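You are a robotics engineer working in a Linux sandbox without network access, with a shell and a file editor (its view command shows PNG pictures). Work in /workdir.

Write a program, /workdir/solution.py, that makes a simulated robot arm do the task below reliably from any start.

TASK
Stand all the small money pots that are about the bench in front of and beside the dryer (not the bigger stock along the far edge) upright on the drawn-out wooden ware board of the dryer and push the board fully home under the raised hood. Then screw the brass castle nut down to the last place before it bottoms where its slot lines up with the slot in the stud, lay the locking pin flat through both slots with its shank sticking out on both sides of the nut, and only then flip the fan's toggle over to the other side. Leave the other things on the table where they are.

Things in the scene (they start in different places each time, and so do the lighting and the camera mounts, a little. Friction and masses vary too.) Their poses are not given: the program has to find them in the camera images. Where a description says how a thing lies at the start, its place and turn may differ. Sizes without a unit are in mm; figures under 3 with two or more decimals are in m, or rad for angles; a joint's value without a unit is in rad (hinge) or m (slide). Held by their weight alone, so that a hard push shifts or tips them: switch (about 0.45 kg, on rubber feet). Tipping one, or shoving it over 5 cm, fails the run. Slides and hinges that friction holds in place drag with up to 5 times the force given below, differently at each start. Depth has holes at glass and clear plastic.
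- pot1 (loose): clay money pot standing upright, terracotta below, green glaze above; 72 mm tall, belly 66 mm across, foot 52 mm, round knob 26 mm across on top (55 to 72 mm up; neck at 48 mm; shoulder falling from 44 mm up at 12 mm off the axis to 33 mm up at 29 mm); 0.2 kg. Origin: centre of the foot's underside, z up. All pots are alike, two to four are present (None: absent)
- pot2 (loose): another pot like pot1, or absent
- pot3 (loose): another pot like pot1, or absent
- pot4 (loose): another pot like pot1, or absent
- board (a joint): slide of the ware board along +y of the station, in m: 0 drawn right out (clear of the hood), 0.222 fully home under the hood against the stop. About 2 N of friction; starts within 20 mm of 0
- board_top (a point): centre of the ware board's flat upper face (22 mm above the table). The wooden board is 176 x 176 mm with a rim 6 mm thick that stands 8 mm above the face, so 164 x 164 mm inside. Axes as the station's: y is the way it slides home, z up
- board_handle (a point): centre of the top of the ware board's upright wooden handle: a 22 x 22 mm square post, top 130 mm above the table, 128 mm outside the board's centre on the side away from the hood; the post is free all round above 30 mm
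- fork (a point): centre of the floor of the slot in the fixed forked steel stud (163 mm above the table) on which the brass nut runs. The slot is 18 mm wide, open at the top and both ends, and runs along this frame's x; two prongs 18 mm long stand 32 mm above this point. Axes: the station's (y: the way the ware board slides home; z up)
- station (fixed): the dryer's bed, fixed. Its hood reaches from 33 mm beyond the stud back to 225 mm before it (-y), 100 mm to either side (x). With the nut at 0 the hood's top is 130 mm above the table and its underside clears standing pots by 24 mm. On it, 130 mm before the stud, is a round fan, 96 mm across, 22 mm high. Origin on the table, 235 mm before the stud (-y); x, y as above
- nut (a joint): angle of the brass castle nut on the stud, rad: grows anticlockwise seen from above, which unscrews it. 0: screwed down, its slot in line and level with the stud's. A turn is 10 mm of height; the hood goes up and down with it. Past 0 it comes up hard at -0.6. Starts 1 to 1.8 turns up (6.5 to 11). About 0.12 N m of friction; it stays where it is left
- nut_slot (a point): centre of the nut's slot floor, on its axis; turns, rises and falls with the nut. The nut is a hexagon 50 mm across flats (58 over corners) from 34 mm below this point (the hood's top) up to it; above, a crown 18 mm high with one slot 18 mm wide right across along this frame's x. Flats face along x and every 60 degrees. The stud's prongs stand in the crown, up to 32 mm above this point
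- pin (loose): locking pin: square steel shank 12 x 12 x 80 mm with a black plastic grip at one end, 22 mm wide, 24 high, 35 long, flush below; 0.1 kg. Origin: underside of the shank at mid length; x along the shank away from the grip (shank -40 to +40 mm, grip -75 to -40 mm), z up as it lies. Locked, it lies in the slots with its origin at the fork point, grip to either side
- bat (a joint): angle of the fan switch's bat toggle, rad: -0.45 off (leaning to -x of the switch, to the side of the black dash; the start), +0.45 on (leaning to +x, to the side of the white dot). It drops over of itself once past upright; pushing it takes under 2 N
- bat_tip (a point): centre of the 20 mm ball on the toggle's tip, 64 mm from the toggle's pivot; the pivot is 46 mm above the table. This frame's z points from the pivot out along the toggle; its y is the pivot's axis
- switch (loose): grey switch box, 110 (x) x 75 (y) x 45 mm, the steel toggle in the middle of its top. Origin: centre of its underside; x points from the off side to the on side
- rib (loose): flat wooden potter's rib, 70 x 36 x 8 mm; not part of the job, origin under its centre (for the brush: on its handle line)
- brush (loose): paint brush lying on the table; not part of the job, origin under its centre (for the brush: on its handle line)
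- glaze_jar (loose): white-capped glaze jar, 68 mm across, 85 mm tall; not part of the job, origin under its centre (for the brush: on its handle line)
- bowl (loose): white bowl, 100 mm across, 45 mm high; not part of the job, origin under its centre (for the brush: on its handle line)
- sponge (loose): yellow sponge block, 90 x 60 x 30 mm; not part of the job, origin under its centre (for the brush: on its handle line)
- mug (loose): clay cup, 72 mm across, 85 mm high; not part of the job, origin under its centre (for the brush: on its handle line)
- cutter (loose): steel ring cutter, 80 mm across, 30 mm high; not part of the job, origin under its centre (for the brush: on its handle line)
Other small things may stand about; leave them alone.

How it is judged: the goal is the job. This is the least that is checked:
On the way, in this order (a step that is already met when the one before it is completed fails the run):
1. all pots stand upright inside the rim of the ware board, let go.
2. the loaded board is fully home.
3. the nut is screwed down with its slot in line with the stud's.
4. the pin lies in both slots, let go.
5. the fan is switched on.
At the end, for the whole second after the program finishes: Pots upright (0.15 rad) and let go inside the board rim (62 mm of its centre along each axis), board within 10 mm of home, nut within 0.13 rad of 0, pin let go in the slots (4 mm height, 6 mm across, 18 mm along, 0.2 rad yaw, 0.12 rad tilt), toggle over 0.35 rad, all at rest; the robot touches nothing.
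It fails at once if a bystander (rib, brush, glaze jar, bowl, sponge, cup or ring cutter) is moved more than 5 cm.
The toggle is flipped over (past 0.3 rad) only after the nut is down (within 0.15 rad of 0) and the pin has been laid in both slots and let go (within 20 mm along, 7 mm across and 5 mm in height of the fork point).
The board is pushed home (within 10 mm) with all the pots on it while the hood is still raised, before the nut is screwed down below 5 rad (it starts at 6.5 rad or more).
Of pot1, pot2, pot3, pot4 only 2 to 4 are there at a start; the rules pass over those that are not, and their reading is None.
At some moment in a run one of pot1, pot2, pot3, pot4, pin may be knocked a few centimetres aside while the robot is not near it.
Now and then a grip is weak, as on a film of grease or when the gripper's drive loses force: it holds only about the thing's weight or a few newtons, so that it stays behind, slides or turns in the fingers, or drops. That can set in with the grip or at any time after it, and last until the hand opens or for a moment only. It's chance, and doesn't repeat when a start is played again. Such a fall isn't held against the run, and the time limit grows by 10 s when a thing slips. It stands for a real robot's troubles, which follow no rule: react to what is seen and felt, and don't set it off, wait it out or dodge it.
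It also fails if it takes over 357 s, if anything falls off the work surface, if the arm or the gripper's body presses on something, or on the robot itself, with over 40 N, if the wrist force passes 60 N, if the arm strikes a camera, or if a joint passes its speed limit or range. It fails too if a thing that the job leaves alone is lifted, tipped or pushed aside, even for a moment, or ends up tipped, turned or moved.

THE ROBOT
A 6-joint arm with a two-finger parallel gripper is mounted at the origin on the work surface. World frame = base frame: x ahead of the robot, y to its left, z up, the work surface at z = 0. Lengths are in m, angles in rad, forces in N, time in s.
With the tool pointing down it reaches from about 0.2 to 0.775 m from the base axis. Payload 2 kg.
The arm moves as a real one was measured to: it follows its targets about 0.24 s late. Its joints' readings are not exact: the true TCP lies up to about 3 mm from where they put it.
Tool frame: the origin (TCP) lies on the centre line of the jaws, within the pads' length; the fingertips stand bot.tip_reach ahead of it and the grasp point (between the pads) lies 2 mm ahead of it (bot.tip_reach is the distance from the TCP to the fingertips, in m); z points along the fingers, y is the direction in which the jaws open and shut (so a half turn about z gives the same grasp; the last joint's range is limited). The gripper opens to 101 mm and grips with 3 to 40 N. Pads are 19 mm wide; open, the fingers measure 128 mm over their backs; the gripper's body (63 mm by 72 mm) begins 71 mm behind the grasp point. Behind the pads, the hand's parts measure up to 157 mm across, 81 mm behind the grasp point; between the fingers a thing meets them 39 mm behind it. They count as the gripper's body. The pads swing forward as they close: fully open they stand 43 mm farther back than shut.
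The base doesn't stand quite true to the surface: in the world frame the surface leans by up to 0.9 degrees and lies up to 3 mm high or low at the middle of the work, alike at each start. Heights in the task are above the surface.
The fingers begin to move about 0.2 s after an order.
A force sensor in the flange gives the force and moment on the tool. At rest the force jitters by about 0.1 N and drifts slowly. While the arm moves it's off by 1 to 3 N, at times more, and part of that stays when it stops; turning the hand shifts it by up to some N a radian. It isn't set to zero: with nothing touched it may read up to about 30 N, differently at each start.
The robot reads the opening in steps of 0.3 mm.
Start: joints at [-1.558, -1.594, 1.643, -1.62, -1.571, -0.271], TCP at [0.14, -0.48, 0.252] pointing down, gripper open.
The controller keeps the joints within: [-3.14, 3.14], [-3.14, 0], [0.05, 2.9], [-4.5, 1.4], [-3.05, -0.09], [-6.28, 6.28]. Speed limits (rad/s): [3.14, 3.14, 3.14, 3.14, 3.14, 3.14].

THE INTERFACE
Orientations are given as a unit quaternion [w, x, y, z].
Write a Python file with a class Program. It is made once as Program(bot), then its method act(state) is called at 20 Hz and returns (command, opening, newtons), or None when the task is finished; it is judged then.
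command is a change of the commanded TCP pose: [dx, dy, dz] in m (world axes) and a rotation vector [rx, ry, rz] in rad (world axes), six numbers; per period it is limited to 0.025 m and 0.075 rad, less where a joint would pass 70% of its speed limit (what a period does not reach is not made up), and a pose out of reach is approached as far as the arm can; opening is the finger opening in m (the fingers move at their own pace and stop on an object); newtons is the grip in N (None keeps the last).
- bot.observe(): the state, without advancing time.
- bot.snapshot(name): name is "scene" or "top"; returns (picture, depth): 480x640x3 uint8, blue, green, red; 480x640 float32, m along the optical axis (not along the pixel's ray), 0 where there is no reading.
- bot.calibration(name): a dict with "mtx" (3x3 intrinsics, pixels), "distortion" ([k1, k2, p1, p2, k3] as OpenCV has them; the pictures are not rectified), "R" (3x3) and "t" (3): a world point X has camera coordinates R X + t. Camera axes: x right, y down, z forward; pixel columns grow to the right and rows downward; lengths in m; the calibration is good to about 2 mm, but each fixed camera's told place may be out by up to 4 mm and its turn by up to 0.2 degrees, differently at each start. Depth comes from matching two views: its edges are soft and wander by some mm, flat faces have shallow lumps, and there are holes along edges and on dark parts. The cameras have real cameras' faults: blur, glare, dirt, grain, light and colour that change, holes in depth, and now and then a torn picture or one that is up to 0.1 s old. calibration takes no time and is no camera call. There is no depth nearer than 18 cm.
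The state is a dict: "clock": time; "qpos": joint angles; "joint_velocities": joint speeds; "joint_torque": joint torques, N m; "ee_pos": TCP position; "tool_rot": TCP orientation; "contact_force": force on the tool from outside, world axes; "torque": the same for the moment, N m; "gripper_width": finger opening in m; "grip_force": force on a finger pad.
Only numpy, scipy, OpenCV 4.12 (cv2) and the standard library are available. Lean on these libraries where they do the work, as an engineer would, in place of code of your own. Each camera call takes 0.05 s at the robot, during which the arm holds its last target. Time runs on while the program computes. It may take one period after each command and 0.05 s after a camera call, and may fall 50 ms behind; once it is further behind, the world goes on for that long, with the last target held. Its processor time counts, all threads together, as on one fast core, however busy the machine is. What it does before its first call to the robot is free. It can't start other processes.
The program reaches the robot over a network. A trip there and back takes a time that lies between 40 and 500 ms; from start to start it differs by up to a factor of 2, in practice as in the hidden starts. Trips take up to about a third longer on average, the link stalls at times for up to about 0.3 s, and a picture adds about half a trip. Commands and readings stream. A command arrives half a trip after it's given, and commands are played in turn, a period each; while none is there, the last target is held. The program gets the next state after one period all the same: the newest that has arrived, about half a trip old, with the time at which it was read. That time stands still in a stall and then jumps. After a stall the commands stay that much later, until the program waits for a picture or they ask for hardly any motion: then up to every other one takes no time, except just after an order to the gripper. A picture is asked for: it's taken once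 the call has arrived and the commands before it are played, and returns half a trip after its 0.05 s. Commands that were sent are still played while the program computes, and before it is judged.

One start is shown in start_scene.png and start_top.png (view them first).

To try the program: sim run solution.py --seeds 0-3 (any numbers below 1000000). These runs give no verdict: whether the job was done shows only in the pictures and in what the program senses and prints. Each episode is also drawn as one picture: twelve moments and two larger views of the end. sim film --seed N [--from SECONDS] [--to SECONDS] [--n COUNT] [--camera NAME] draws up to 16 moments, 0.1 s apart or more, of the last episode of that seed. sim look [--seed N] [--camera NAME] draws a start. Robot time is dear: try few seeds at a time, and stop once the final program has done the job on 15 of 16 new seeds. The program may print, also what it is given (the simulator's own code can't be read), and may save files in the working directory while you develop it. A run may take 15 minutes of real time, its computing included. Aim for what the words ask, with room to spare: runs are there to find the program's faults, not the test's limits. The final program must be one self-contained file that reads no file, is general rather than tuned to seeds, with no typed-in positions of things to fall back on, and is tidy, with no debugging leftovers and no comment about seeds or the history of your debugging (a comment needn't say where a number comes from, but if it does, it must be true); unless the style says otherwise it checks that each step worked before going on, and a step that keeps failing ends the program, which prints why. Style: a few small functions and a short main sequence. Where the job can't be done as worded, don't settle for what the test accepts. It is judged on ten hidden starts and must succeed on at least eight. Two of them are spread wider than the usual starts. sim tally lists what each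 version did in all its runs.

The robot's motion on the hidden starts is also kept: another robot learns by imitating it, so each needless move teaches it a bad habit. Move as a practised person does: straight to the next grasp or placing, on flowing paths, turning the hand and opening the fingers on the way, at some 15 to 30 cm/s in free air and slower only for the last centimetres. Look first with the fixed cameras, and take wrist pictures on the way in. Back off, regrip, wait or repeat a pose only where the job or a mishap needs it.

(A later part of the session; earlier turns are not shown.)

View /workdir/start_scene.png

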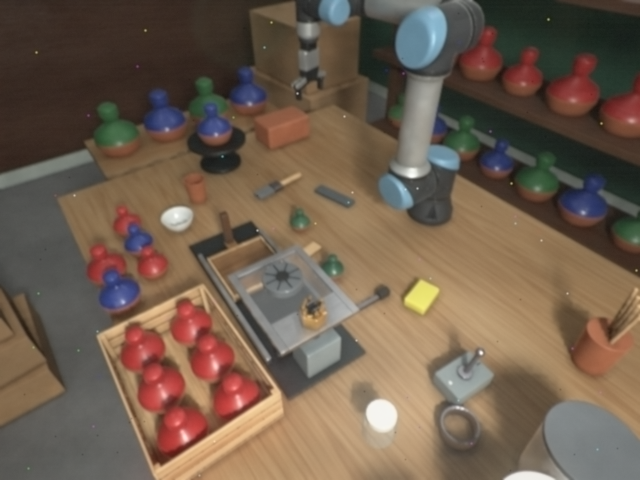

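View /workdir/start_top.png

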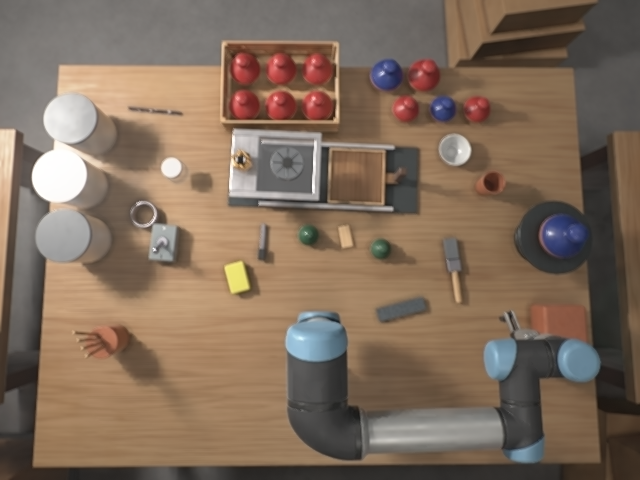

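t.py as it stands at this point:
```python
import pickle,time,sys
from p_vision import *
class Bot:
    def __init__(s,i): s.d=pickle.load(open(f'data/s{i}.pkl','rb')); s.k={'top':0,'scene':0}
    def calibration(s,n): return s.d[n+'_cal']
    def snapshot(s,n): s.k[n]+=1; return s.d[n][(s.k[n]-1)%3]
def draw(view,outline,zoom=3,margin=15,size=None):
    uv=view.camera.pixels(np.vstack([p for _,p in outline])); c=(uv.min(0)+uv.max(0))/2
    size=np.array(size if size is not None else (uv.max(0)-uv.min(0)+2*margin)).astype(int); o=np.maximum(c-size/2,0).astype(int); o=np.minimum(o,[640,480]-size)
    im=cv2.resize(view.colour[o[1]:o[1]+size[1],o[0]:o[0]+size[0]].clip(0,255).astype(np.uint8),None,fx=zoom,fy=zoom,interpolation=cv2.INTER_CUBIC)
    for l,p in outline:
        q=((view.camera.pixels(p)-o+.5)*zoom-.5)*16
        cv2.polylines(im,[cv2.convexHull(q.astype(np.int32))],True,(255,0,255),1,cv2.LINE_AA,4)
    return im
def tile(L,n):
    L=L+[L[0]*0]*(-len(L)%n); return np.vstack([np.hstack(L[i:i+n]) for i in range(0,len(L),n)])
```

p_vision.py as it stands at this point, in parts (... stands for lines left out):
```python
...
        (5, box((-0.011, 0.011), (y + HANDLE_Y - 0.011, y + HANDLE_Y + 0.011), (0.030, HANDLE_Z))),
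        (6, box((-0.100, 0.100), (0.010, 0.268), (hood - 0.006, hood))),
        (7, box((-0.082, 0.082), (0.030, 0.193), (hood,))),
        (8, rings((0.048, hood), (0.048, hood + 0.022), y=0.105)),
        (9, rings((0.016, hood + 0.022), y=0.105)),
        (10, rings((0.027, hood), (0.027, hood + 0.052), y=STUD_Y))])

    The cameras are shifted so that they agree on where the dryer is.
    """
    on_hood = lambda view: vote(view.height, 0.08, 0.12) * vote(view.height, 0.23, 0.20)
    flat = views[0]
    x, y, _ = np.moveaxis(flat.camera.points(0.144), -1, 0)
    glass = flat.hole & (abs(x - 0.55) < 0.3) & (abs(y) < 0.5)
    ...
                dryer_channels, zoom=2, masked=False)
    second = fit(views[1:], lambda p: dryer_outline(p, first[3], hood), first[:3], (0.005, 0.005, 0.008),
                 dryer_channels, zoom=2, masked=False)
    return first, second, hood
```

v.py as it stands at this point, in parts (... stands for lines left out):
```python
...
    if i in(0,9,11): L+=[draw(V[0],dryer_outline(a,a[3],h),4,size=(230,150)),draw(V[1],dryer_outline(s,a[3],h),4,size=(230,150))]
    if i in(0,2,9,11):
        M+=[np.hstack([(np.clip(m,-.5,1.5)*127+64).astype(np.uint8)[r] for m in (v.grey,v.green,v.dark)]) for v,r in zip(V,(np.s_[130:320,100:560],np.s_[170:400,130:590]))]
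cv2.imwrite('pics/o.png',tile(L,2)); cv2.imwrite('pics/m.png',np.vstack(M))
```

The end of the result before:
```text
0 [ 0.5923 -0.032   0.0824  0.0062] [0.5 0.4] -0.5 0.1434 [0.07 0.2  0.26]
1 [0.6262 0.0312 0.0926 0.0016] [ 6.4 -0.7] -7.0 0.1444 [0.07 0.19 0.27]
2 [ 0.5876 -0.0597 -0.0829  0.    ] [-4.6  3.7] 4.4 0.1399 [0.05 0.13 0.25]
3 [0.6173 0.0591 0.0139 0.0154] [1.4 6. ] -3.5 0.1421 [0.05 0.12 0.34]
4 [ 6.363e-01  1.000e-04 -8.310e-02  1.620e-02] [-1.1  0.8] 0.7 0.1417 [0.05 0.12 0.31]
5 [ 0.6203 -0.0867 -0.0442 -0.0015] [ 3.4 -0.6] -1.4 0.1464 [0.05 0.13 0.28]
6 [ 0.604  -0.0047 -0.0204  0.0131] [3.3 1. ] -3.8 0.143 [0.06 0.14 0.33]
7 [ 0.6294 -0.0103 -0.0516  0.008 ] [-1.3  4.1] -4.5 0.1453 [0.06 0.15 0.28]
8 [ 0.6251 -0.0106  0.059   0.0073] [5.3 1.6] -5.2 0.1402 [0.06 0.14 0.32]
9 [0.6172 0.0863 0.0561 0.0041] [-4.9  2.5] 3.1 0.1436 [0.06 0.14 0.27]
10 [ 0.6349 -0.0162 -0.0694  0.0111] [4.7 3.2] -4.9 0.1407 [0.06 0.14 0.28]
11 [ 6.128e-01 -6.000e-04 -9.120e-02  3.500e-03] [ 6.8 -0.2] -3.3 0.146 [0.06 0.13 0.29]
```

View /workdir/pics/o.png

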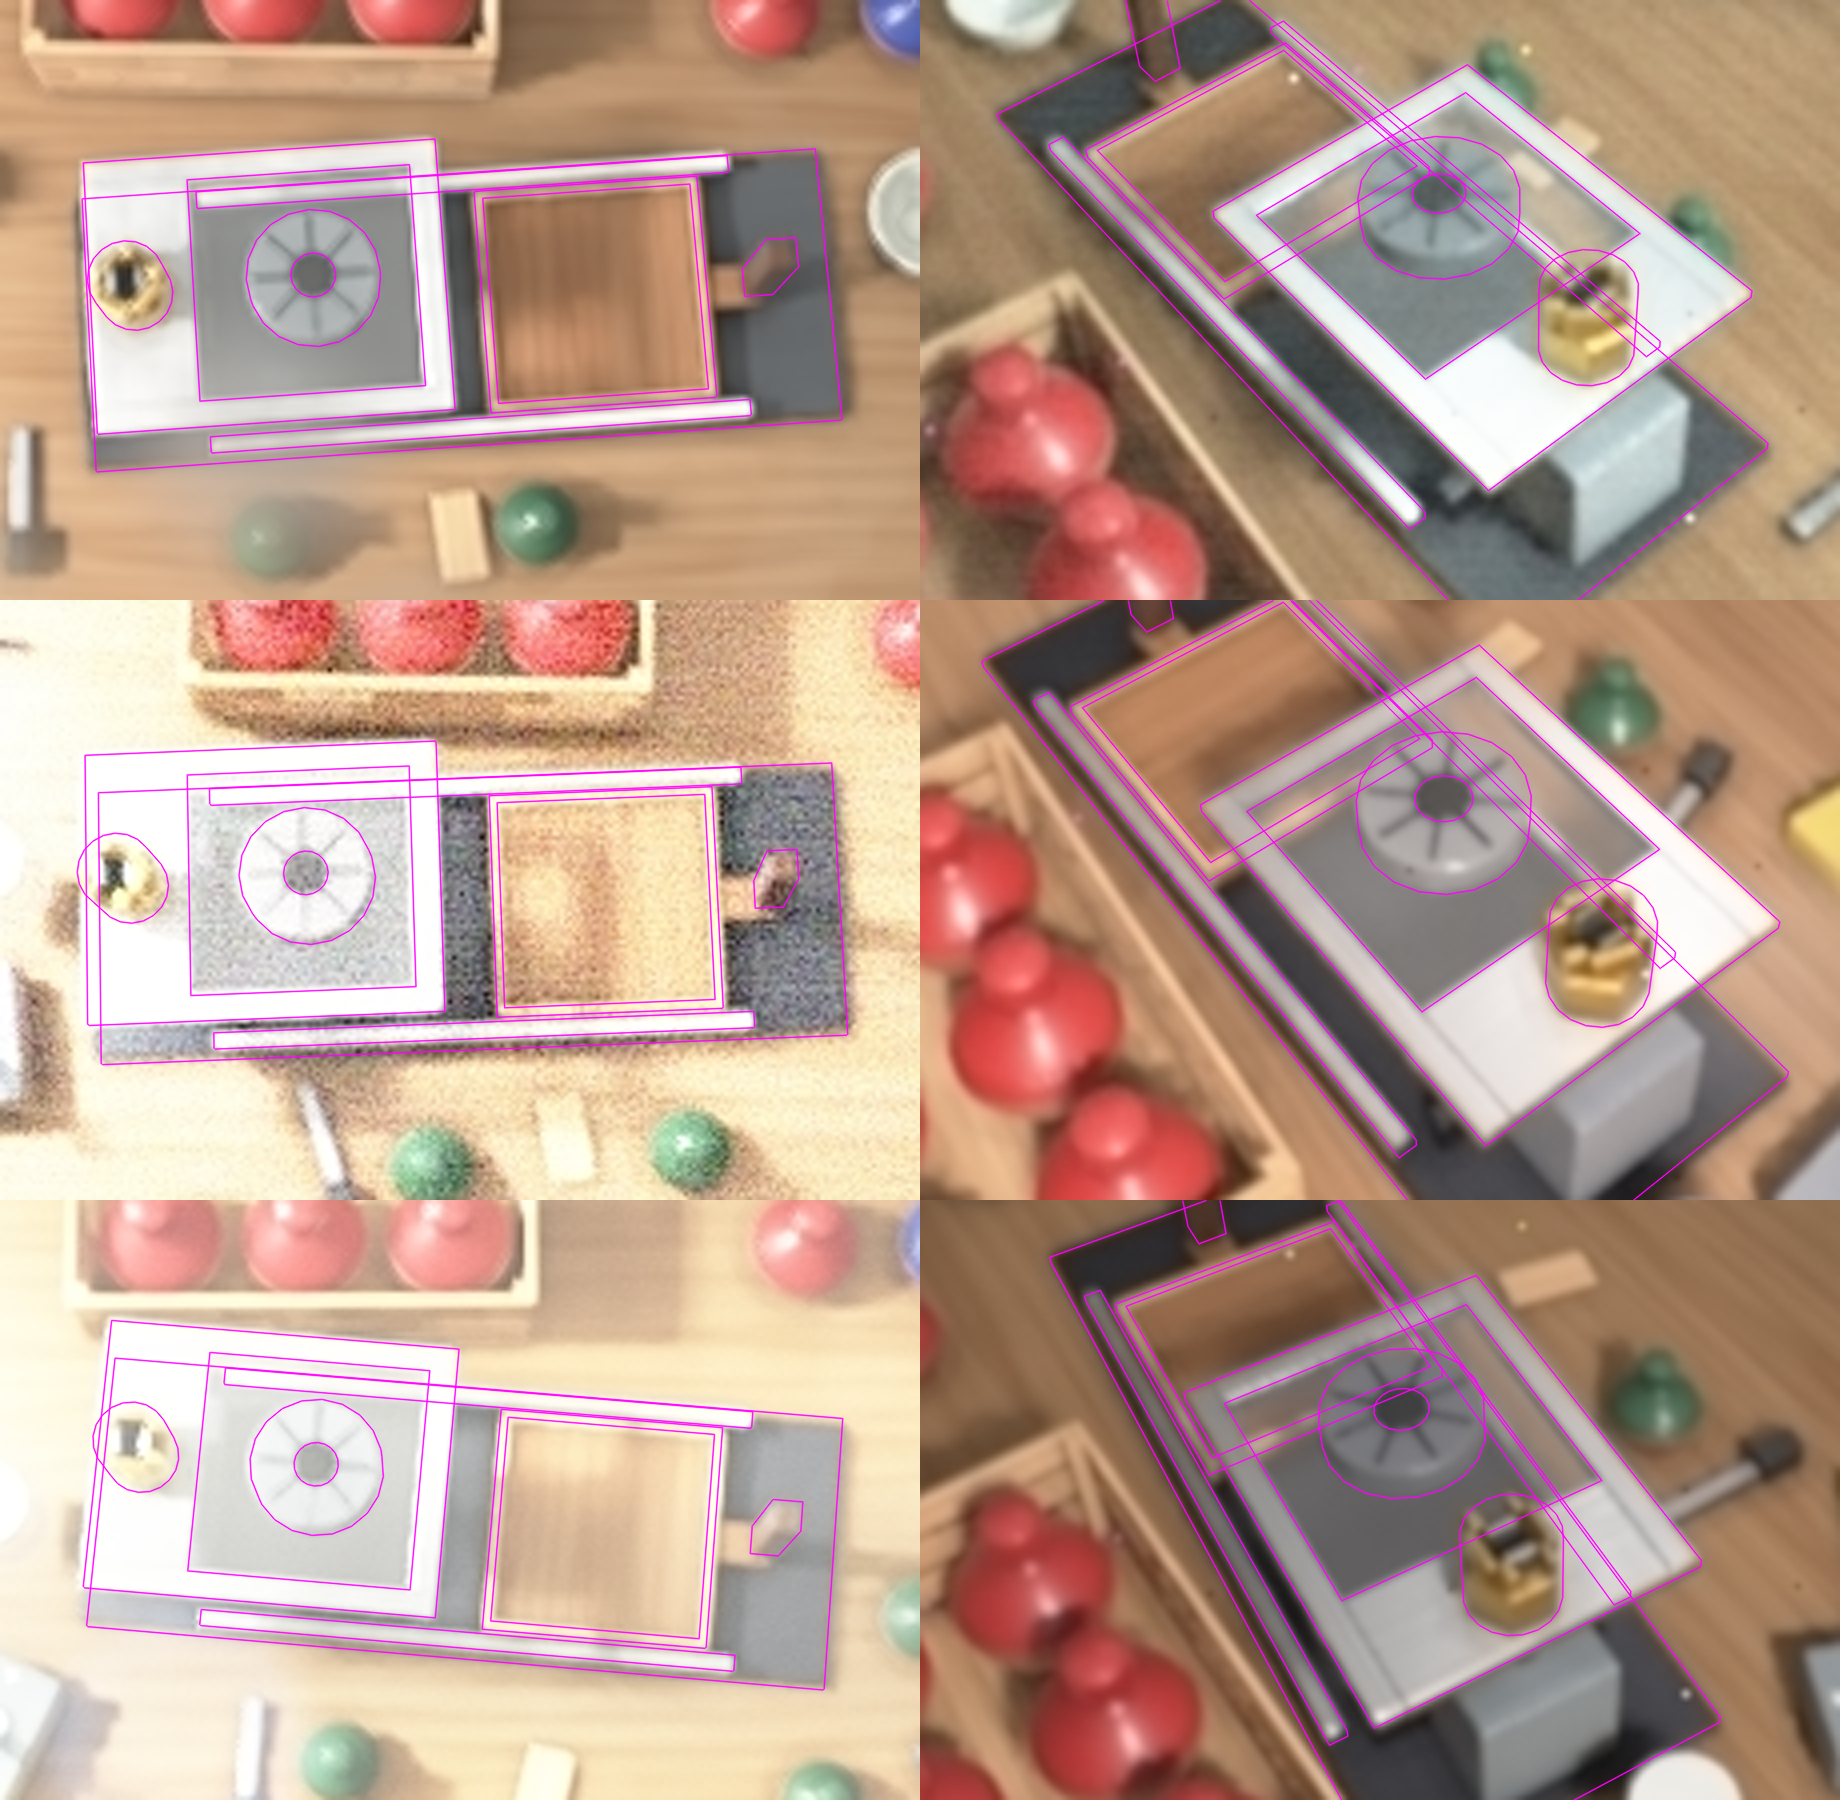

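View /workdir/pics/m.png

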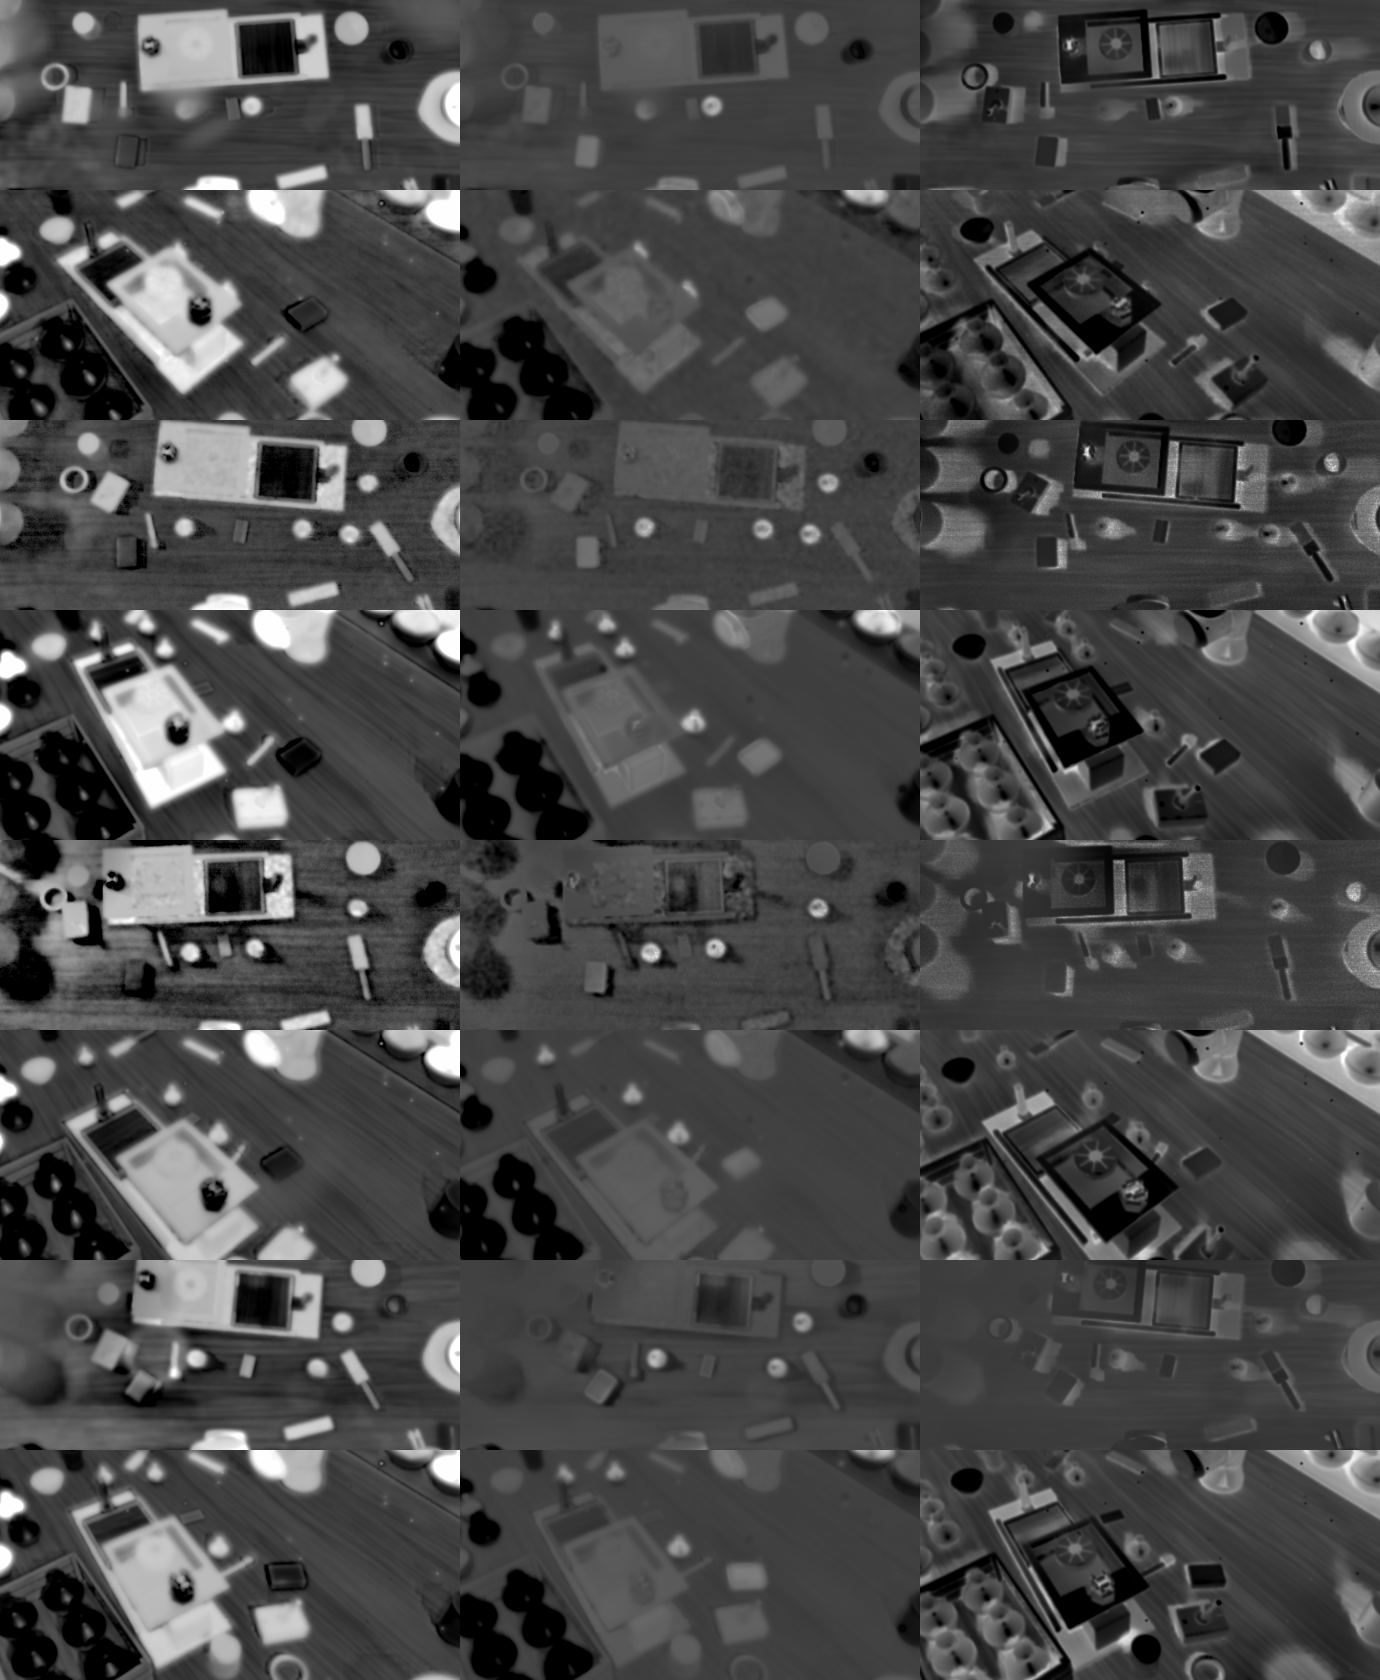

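```bash
cd /workdir; python3 - <<'E'
s=open('p_vision.py').read()
s=s.replace("rings((0.048, hood), (0.048, hood + 0.022), y=0.105)","rings((0.048, hood + 0.010), (0.048, hood + 0.022), y=0.105)")
s=s.replace("""    on_hood = lambda view: vote(view.height, 0.08, 0.12) * vote(view.height, 0.23, 0.20)
""","")
s=s.replace("""    return first, second, hood
""","""    pose = 0.55 * first[:3] + 0.45 * second
    for view, own in zip(views, (first, second)):
        view.camera.eye += place(pose, (0, 0.1, 0)) - place(own, (0, 0.1, 0))
    return pose, first[3], hood


def nut_outline(view, station, angle, hood):
    \"\"\"The nut's faces as one camera sees them, far ones first.\"\"\"
    centre = place(station, (0, STUD_Y, 0))
    pose = (*centre[:2], station[2] + angle)
    floor, top = hood + 0.034, hood + 0.052
    flat = lambda k, xs, ys, zs: place((*pose[:2], pose[2] + k * SIXTH), box(xs, ys, zs))
    side = (-0.0144, 0.0144)
    facing = lambda k: (place((0, 0, pose[2] + k * SIXTH), (1, 0, 0)) @ (view.camera.eye - centre))
    order = sorted(range(6), key=facing)
    body = [(1, place(station, box((-0.1, 0.1), (0.193, 0.268), (hood,))))]
    body += [(2 + k, flat(k, (0.025,), side, (hood, floor))) for k in order[3:]]
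    body += [(8, np.vstack([flat(k, (0.025,), side, (floor,)) for k in (0, 2, 4)]))]
    walls = [[(9 + k, flat(k, (0.019, 0.025), side, (floor, top))), (15, flat(k, (0.019, 0.025), side, (top,)))]
             if k % 3 else [] for k in order]
    stud = [(16, place(station, box((-0.009, 0.009), (STUD_Y - 0.014, STUD_Y + 0.014), (floor, FORK_Z + PRONG))))]
    stud += [(17, place(station, box((-0.009, 0.009), (STUD_Y + s * 0.009, STUD_Y + s * 0.014), (FORK_Z + PRONG,))))
             for s in (-1, 1)]
    return body + sum(walls[:3], []) + stud + sum(walls[3:], [])


def nut_angle(views, station, hood):
    \"\"\"The direction of the nut's slot relative to the stud's, 0 to pi.\"\"\"
    angles = np.arange(48) * np.pi / 48
    costs = []
    for view in views:
        patch = Patch(view, nut_outline(view, station, 0, hood)[1:], lambda v: [v.dark, v.grey.clip(-2, 2)],
                      zoom=4, margin=3, masked=False)
        costs.append(np.array([patch.unexplained(nut_outline(view, station, a, hood)) for a in angles]))
    return angles, costs


POT = [(1, rings((0.026, 0), (0.033, 0.018), (0.033, 0.026))),
       (2, rings((0.033, 0.026), (0.029, 0.033), (0.012, 0.045))),
       (2, rings((0.010, 0.045), (0.013, 0.057), (0.013, 0.064), (0.007, 0.072)))]
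PIN = [(1, box((-0.040, 0.040), (-0.006, 0.006), (0, 0.012))),
       (2, box((-0.075, -0.040), (-0.011, 0.011), (0, 0.024)))]


def raised(outline, base):
    return [(label, part + [0, 0, base]) for label, part in outline]


def find_pots(views, centre, reach, base=0.0):
    \"\"\"Scores and places of upright pots that stand at the height base.\"\"\"
    green = lambda view: vote(view.green, 0.15, 0.65)
    layers = [(base + 0.062, annulus(0, 0.010), lambda view: view.at_height(base + 0.062, 0.012)),
              (base + 0.062, annulus(0, 0.010), green),
              (base + 0.037, annulus(0.012, 0.027), lambda view: view.at_height(base + 0.040, 0.014)),
              (base + 0.037, annulus(0.012, 0.027), green),
              (base + 0.020, annulus(0.042, 0.050), lambda view: vote(view.height - base, 0.035, 0.015))]
    return search(views, layers, base + 0.072, centre, reach)


def fit_pot(views, guess, base=0.0):
    channels = lambda view: [view.green.clip(0, 1.2), 0.5 * view.grey.clip(0, 1.2), (view.height - base).clip(0, 0.04) / 0.08]
    return fit(views, lambda p: posed((*p, 0), raised(POT, base)), guess[:2], (0.004, 0.004), channels)


def find_pin(views, centre, reach, base=0.0):
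    grey = lambda view: vote(view.grey, 0.1, 0.6)
    grip, shank = rect(-0.073, -0.042, 0.009), rect(-0.036, 0.038, 0.005)
    layers = [(base + 0.022, grip, lambda view: vote(view.dark, 0.1, 0.5)),
              (base + 0.022, grip, grey),
              (base + 0.022, grip, lambda view: view.at_height(base + 0.020, 0.009)),
              (base + 0.011, shank, grey),
              (base + 0.011, shank, lambda view: view.at_height(base + 0.010, 0.009)),
              (base + 0.006, border(-0.020, 0.040, 0.006, 0.007, 0.008), lambda view: -grey(view)),
              (base + 0.006, border(-0.075, 0.040, 0.011, 0.010, 0.008), lambda view: vote(view.height - base, 0.016, 0.006))]
    return search(views, layers, base + 0.04, centre, reach, np.arange(36) * np.pi / 18)


def fit_pin(views, guess, base=0.0):
    channels = lambda view: [view.grey.clip(-0.2, 1.2), view.dark, (view.height - base).clip(-0.01, 0.025) / 0.04]
    return fit(views, lambda p: posed(p, raised(PIN, base)), guess, (0.003, 0.003, 0.08), channels, margin=4)


def find_switch(views, centre, reach):
    lid = rect(-0.052, 0.052, 0.035)
    layers = [(0.045, lid, lambda view: view.at_height(0.045, 0.010)),
              (0.045, lid, lambda view: vote(view.grey, 0.1, 0.6)),
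              (0.045, border(-0.055, 0.055, 0.0375, 0.006, 0.012), lambda view: vote(view.height, 0.040, 0.020))]
    return search(views, layers, 0.045, centre, reach, np.arange(18) * np.pi / 18)


def switch_outline(pose, lean=None):
    parts = [(1, box((-0.055, 0.055), (-0.0375, 0.0375), (0.002, 0.045))), (2, box((-0.055, 0.055), (-0.0375, 0.0375), (0.045,)))]
    if lean is not None:
        tip = np.array([0.064 * np.sin(lean), 0, 0.046 + 0.064 * np.cos(lean)])
        ball = rings((0.005, -0.009), (0.010, -0.002), (0.010, 0.002), (0.005, 0.009)) + tip
        parts += [(3, np.vstack([rings((0.005, 0.046)), rings((0.005, 0)) + tip])), (3, ball)]
    return posed(pose, parts)


def fit_switch(views, guess):
    channels = lambda view: [view.grey.clip(-0.2, 1.2), 0.5 * view.dark, view.height.clip(0, 0.045) / 0.045]
    return fit(views, switch_outline, guess, (0.004, 0.004, 0.08), channels)


def toggle_side(views, pose):
    \"\"\"Positive if the toggle leans to +x of the pose, negative if to -x.\"\"\"
    def risen(view, lean):
        points = np.vstack([rings((0.004, 0)) + [r * np.sin(lean), 0, 0.046 + r * np.cos(lean)] for r in (0.05, 0.058, 0.066)])
        standing = (view.height > 0.062) * (view.height < 0.125) + 0.5 * view.hole
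        return view.sample(standing.astype(np.float32), place(pose, points)[None]).mean()
    return np.array([risen(view, 0.45) - risen(view, -0.45) for view in views])
""")
open('p_vision.py','w').write(s)
E
cat > v.py <<'E'
from t import *
np.set_printoptions(suppress=True,linewidth=200)
L=[];M=[]
for i in range(12):
    b=Bot(i); cams=[Camera(b,n) for n in ('top','scene')]; V=[c.look(2) for c in cams]
    st,sl,h=find_dryer(V); T=[time.process_time()]
    pots=find_pots(V[:1],(.45,0),(.3,.65)); T+=[time.process_time()]
    print(i,'pots',[round(float(s),2) for s,_ in pots],'scene',[round(float(s),2) for s,_ in find_pots(V[1:],(.45,0),(.3,.65))][:6])
    print('   scene-top',[((fit_pot(V[1:],p)-fit_pot(V[:1],p))*1000).round(1).tolist() for s,p in pots if s>.4])
    T+=[time.process_time()]
    pin=find_pin(V,(.42,.15),(.25,.45)); T+=[time.process_time()]
    p=fit_pin(V,pin[0][1]); T+=[time.process_time()]
    print('   pin',[round(float(s),2) for s,_ in pin[:3]],[[round(float(s),2) for s,_ in find_pin([v],(.42,.15),(.25,.45))[:2]] for v in V],p.round(3),((fit_pin(V[1:],p)-fit_pin(V[:1],p))*1000).round(1))
    T+=[time.process_time()]
    sw=find_switch(V,(.45,.2),(.3,.45)); T+=[time.process_time()]; w=fit_switch(V,sw[0][1]); ts=toggle_side(V,w)
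    print('   sw',[round(float(s),2) for s,_ in sw[:3]],w.round(3),ts.round(2),((fit_switch(V[1:],w)-fit_switch(V[:1],w))*1000).round(1))
    T+=[time.process_time()]
    an,cs=nut_angle(V,st,h); T+=[time.process_time()]; c=sum(cs); a=an[np.argmin(c)]
    print('   nut',[an[np.argmin(x)].round(2) for x in cs],a.round(2),'height says',round((h-.13)/LEAD,2),round((h-.13)/LEAD%np.pi,2),[np.ptp(x).round() for x in cs],np.diff(T).round(2))
    M+=[draw(v,nut_outline(v,st,a,h)[1:],7,size=(44,44)) for v in V]
    for v in V: L+=[draw(v,posed(p,PIN),3,size=(70,70)),draw(v,switch_outline(w,.45*np.sign(ts.sum())),3,size=(70,70)),draw(v,posed((*fit_pot(V,pots[0][1]),0),POT),5,size=(42,42))]
cv2.imwrite('pics/o.png',tile(L[:48],6)); cv2.imwrite('pics/m.png',tile(M,6))
E
python3 v.py
```

View /workdir/pics/o.png

View /workdir/pics/m.png

```text
0 pots [0.84, 0.33, 0.16, 0.1, 0.1, 0.1, 0.09, 0.08] scene [0.45, 0.37, 0.08, 0.07, 0.07, 0.07]
   scene-top [[2.0, -4.8]]
   pin [0.72, 0.46, 0.46] [[0.59, 0.53], [0.85, 0.59]] [0.451 0.304 0.063] [-3.7 -4.8 33.3]
   sw [0.83, 0.25, 0.22] [ 0.414  0.442 -0.058] [-1. -1.] [ 1.2 -1.8 23.7]
   nut [np.float64(0.46), np.float64(2.95)] 2.95 height says 8.44 2.16 [np.float64(128.0), np.float64(721.0)] [0.08 0.11 0.4  0.03 0.7  0.13 0.14 0.08]
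1 pots [0.89, 0.88, 0.87, 0.87, 0.29, 0.15, 0.11, 0.1] scene [0.78, 0.77, 0.64, 0.45, 0.4, 0.12]
   scene-top [[2.5, -1.8], [0.4, -1.8], [2.1, -2.7], [2.4, -1.3]]
   pin [0.68, 0.48, 0.43] [[0.73, 0.5], [0.69, 0.51]] [0.398 0.251 5.927] [  3.   -4.5 -15.7]
   sw [0.81, 0.24, 0.22] [0.468 0.38  3.049] [1.   0.98] [3.4 0.3 2.8]
   nut [np.float64(0.59), np.float64(2.88)] 2.81 height says 9.02 2.74 [np.float64(231.0), np.float64(567.0)] [0.09 0.19 0.39 0.03 0.72 0.16 0.11 0.08]
2 pots [0.86, 0.85, 0.83, 0.81, 0.16, 0.11, 0.1, 0.1] scene [0.79, 0.77, 0.76, 0.51, 0.17, 0.12]
   scene-top [[0.1, -5.8], [2.1, -6.4], [-1.2, 0.6], [0.7, -2.9]]
   pin [0.77, 0.47, 0.45] [[0.72, 0.53], [0.84, 0.59]] [0.411 0.247 0.236] [ -1.4  -6.4 -10.8]
   sw [0.85, 0.26, 0.23] [0.512 0.37  2.627] [0.99 1.  ] [-1.4 -3.6  5.2]
   nut [np.float64(0.39), np.float64(0.26)] 0.26 height says 6.23 3.09 [np.float64(223.0), np.float64(873.0)] [0.06 0.19 0.43 0.04 0.69 0.15 0.11 0.07]
3 pots [0.88, 0.87, 0.86, 0.67, 0.16, 0.11, 0.1, 0.1] scene [0.75, 0.74, 0.68, 0.52, 0.12, 0.1]
   scene-top [[2.4, -3.8], [-1.1, -2.2], [1.0, -2.9], [1.0, -3.5]]
   pin [0.66, 0.48, 0.42] [[0.73, 0.54], [0.65, 0.53]] [0.401 0.193 5.726] [ 2.2 -4.8 -2. ]
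   sw [0.86, 0.25, 0.24] [ 0.434  0.491 -0.047] [-0.99 -0.95] [  1.4  -1.  -29.6]
   nut [np.float64(0.52), np.float64(3.01)] 3.01 height says 7.62 1.34 [np.float64(126.0), np.float64(968.0)] [0.1  0.21 0.47 0.03 0.84 0.19 0.13 0.08]
4 pots [0.86, 0.85, 0.84, 0.15, 0.1, 0.1, 0.09, 0.09] scene [0.76, 0.71, 0.68, 0.19, 0.17, 0.11]
   scene-top [[-0.3, -6.1], [-0.1, -5.4], [0.2, -6.4]]
   pin [0.74, 0.48, 0.46] [[0.65, 0.55], [0.83, 0.61]] [0.344 0.281 0.276] [ 0.5 -2.8 14.3]
   sw [0.83, 0.25, 0.22] [0.536 0.445 2.77 ] [0.98 1.  ] [ -0.7   1.1 -13.6]
   nut [np.float64(0.65), np.float64(1.96)] 3.01 height says 7.35 1.06 [np.float64(141.0), np.float64(1042.0)] [0.08 0.19 0.47 0.03 0.85 0.2  0.13 0.08]
5 pots [0.87, 0.87, 0.85, 0.27, 0.14, 0.13, 0.11, 0.11] scene [0.71, 0.68, 0.67, 0.12, 0.1, 0.08]
   scene-top [[0.6, -5.8], [-1.6, -10.5], [0.8, -7.3]]
   pin [0.74, 0.52, 0.44] [[0.7, 0.61], [0.79, 0.57]] [0.416 0.154 5.654] [-1.7 -4.  -4.8]
   sw [0.85, 0.25, 0.24] [0.38  0.356 2.76 ] [1.   0.81] [-1.5 -1.9 38. ]
   nut [np.float64(0.2), np.float64(1.31)] 0.2 height says 10.33 0.91 [np.float64(488.0), np.float64(498.0)] [0.09 0.16 0.51 0.03 0.89 0.19 0.12 0.08]
6 pots [0.83, 0.82, 0.82, 0.18, 0.15, 0.11, 0.1, 0.1] scene [0.6, 0.48, 0.45, 0.11, 0.09, 0.06]
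   scene-top [[0.1, -2.0], [0.6, -5.0], [0.5, -6.1]]
   pin [0.79, 0.51, 0.5] [[0.79, 0.61], [0.81, 0.57]] [0.346 0.313 0.223] [-3.1 -4.2 -3.8]
   sw [0.86, 0.25, 0.23] [0.52  0.497 3.012] [1.   0.98] [-1.2 -2.1 13.4]
   nut [np.float64(0.46), np.float64(0.0)] 0.0 height says 8.14 1.86 [np.float64(94.0), np.float64(845.0)] [0.09 0.18 0.46 0.03 0.81 0.18 0.13 0.08]
7 pots [0.87, 0.83, 0.83, 0.82, 0.22, 0.15, 0.11, 0.09] scene [0.78, 0.7, 0.69, 0.56, 0.16, 0.14]
   scene-top [[-1.0, -3.0], [0.4, -2.1], [-0.8, -2.8], [-3.0, -2.7]]
   pin [0.74, 0.58, 0.47] [[0.82, 0.64], [0.68, 0.57]] [0.411 0.177 5.964] [-0.6 -2.7  4.4]
   sw [0.85, 0.24, 0.22] [0.495 0.514 0.276] [-1. -1.] [ 1.6 -1.3  9.3]
   nut [np.float64(0.85), np.float64(0.07)] 3.01 height says 9.62 0.2 [np.float64(129.0), np.float64(439.0)] [0.09 0.22 0.46 0.04 0.51 0.15 0.12 0.05]
8 pots [0.84, 0.81, 0.79, 0.75, 0.15, 0.1, 0.1, 0.09] scene [0.75, 0.7, 0.69, 0.68, 0.21, 0.11]
   scene-top [[1.3, -4.9], [0.1, -4.9], [-1.9, -4.8], [0.5, -2.9]]
   pin [0.71, 0.42, 0.4] [[0.77, 0.57], [0.68, 0.53]] [0.427 0.205 6.062] [-1.9 -1.8 -7.6]
   sw [0.83, 0.24, 0.22] [0.498 0.337 2.995] [1. 1.] [  0.7  -0.5 -30.7]
   nut [np.float64(0.39), np.float64(1.64)] 1.57 height says 6.43 0.15 [np.float64(137.0), np.float64(676.0)] [0.08 0.17 0.36 0.03 0.62 0.11 0.08 0.06]
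9 pots [0.89, 0.86, 0.7, 0.16, 0.1, 0.1, 0.1, 0.1] scene [0.72, 0.65, 0.6, 0.1, 0.07, 0.06]
   scene-top [[2.2, -5.9], [0.1, -3.1], [4.4, -0.4]]
   pin [0.54, 0.47, 0.43] [[0.65, 0.63], [0.59, 0.54]] [0.436 0.194 0.372] [-0.7 -4.4 21. ]
   sw [0.84, 0.23, 0.2] [0.507 0.464 0.149] [-0.96 -0.86] [ 2.5 -1.6 20.9]
   nut [np.float64(3.01), np.float64(2.88)] 2.88 height says 8.52 2.24 [np.float64(574.0), np.float64(922.0)] [0.06 0.12 0.32 0.02 0.62 0.14 0.1  0.06]
10 pots [0.9, 0.89, 0.86, 0.81, 0.15, 0.11, 0.1, 0.09] scene [0.78, 0.74, 0.72, 0.71, 0.23, 0.15]
   scene-top [[1.1, -2.4], [3.4, -2.3], [2.1, -3.1], [0.6, -2.6]]
   pin [0.74, 0.46, 0.43] [[0.82, 0.57], [0.67, 0.52]] [0.421 0.149 5.905] [-1.7 -2.3 -8.9]
   sw [0.85, 0.27, 0.22] [0.471 0.471 0.506] [-0.91 -0.99] [ 4.2 -1.7 13.7]
   nut [np.float64(0.59), np.float64(0.26)] 0.33 height says 6.71 0.43 [np.float64(265.0), np.float64(669.0)] [0.07 0.16 0.32 0.03 0.58 0.12 0.1  0.05]
11 pots [0.83, 0.77, 0.74, 0.15, 0.1, 0.1, 0.09, 0.08] scene [0.67, 0.57, 0.44, 0.11, 0.07, 0.06]
   scene-top [[0.5, -6.3], [3.4, -5.1], [-0.4, -7.5]]
   pin [0.58, 0.42, 0.4] [[0.49, 0.46], [0.68, 0.55]] [ 0.435  0.163 -0.057] [ -0.1  -4.7 -25.1]
   sw [0.82, 0.21, 0.21] [0.449 0.365 2.686] [1.   0.99] [ 1.  -0.6 29.5]
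   nut [np.float64(0.46), np.float64(0.26)] 0.26 height says 10.07 0.65 [np.float64(172.0), np.float64(545.0)] [0.06 0.11 0.28 0.02 0.54 0.13 0.11 0.05]
```

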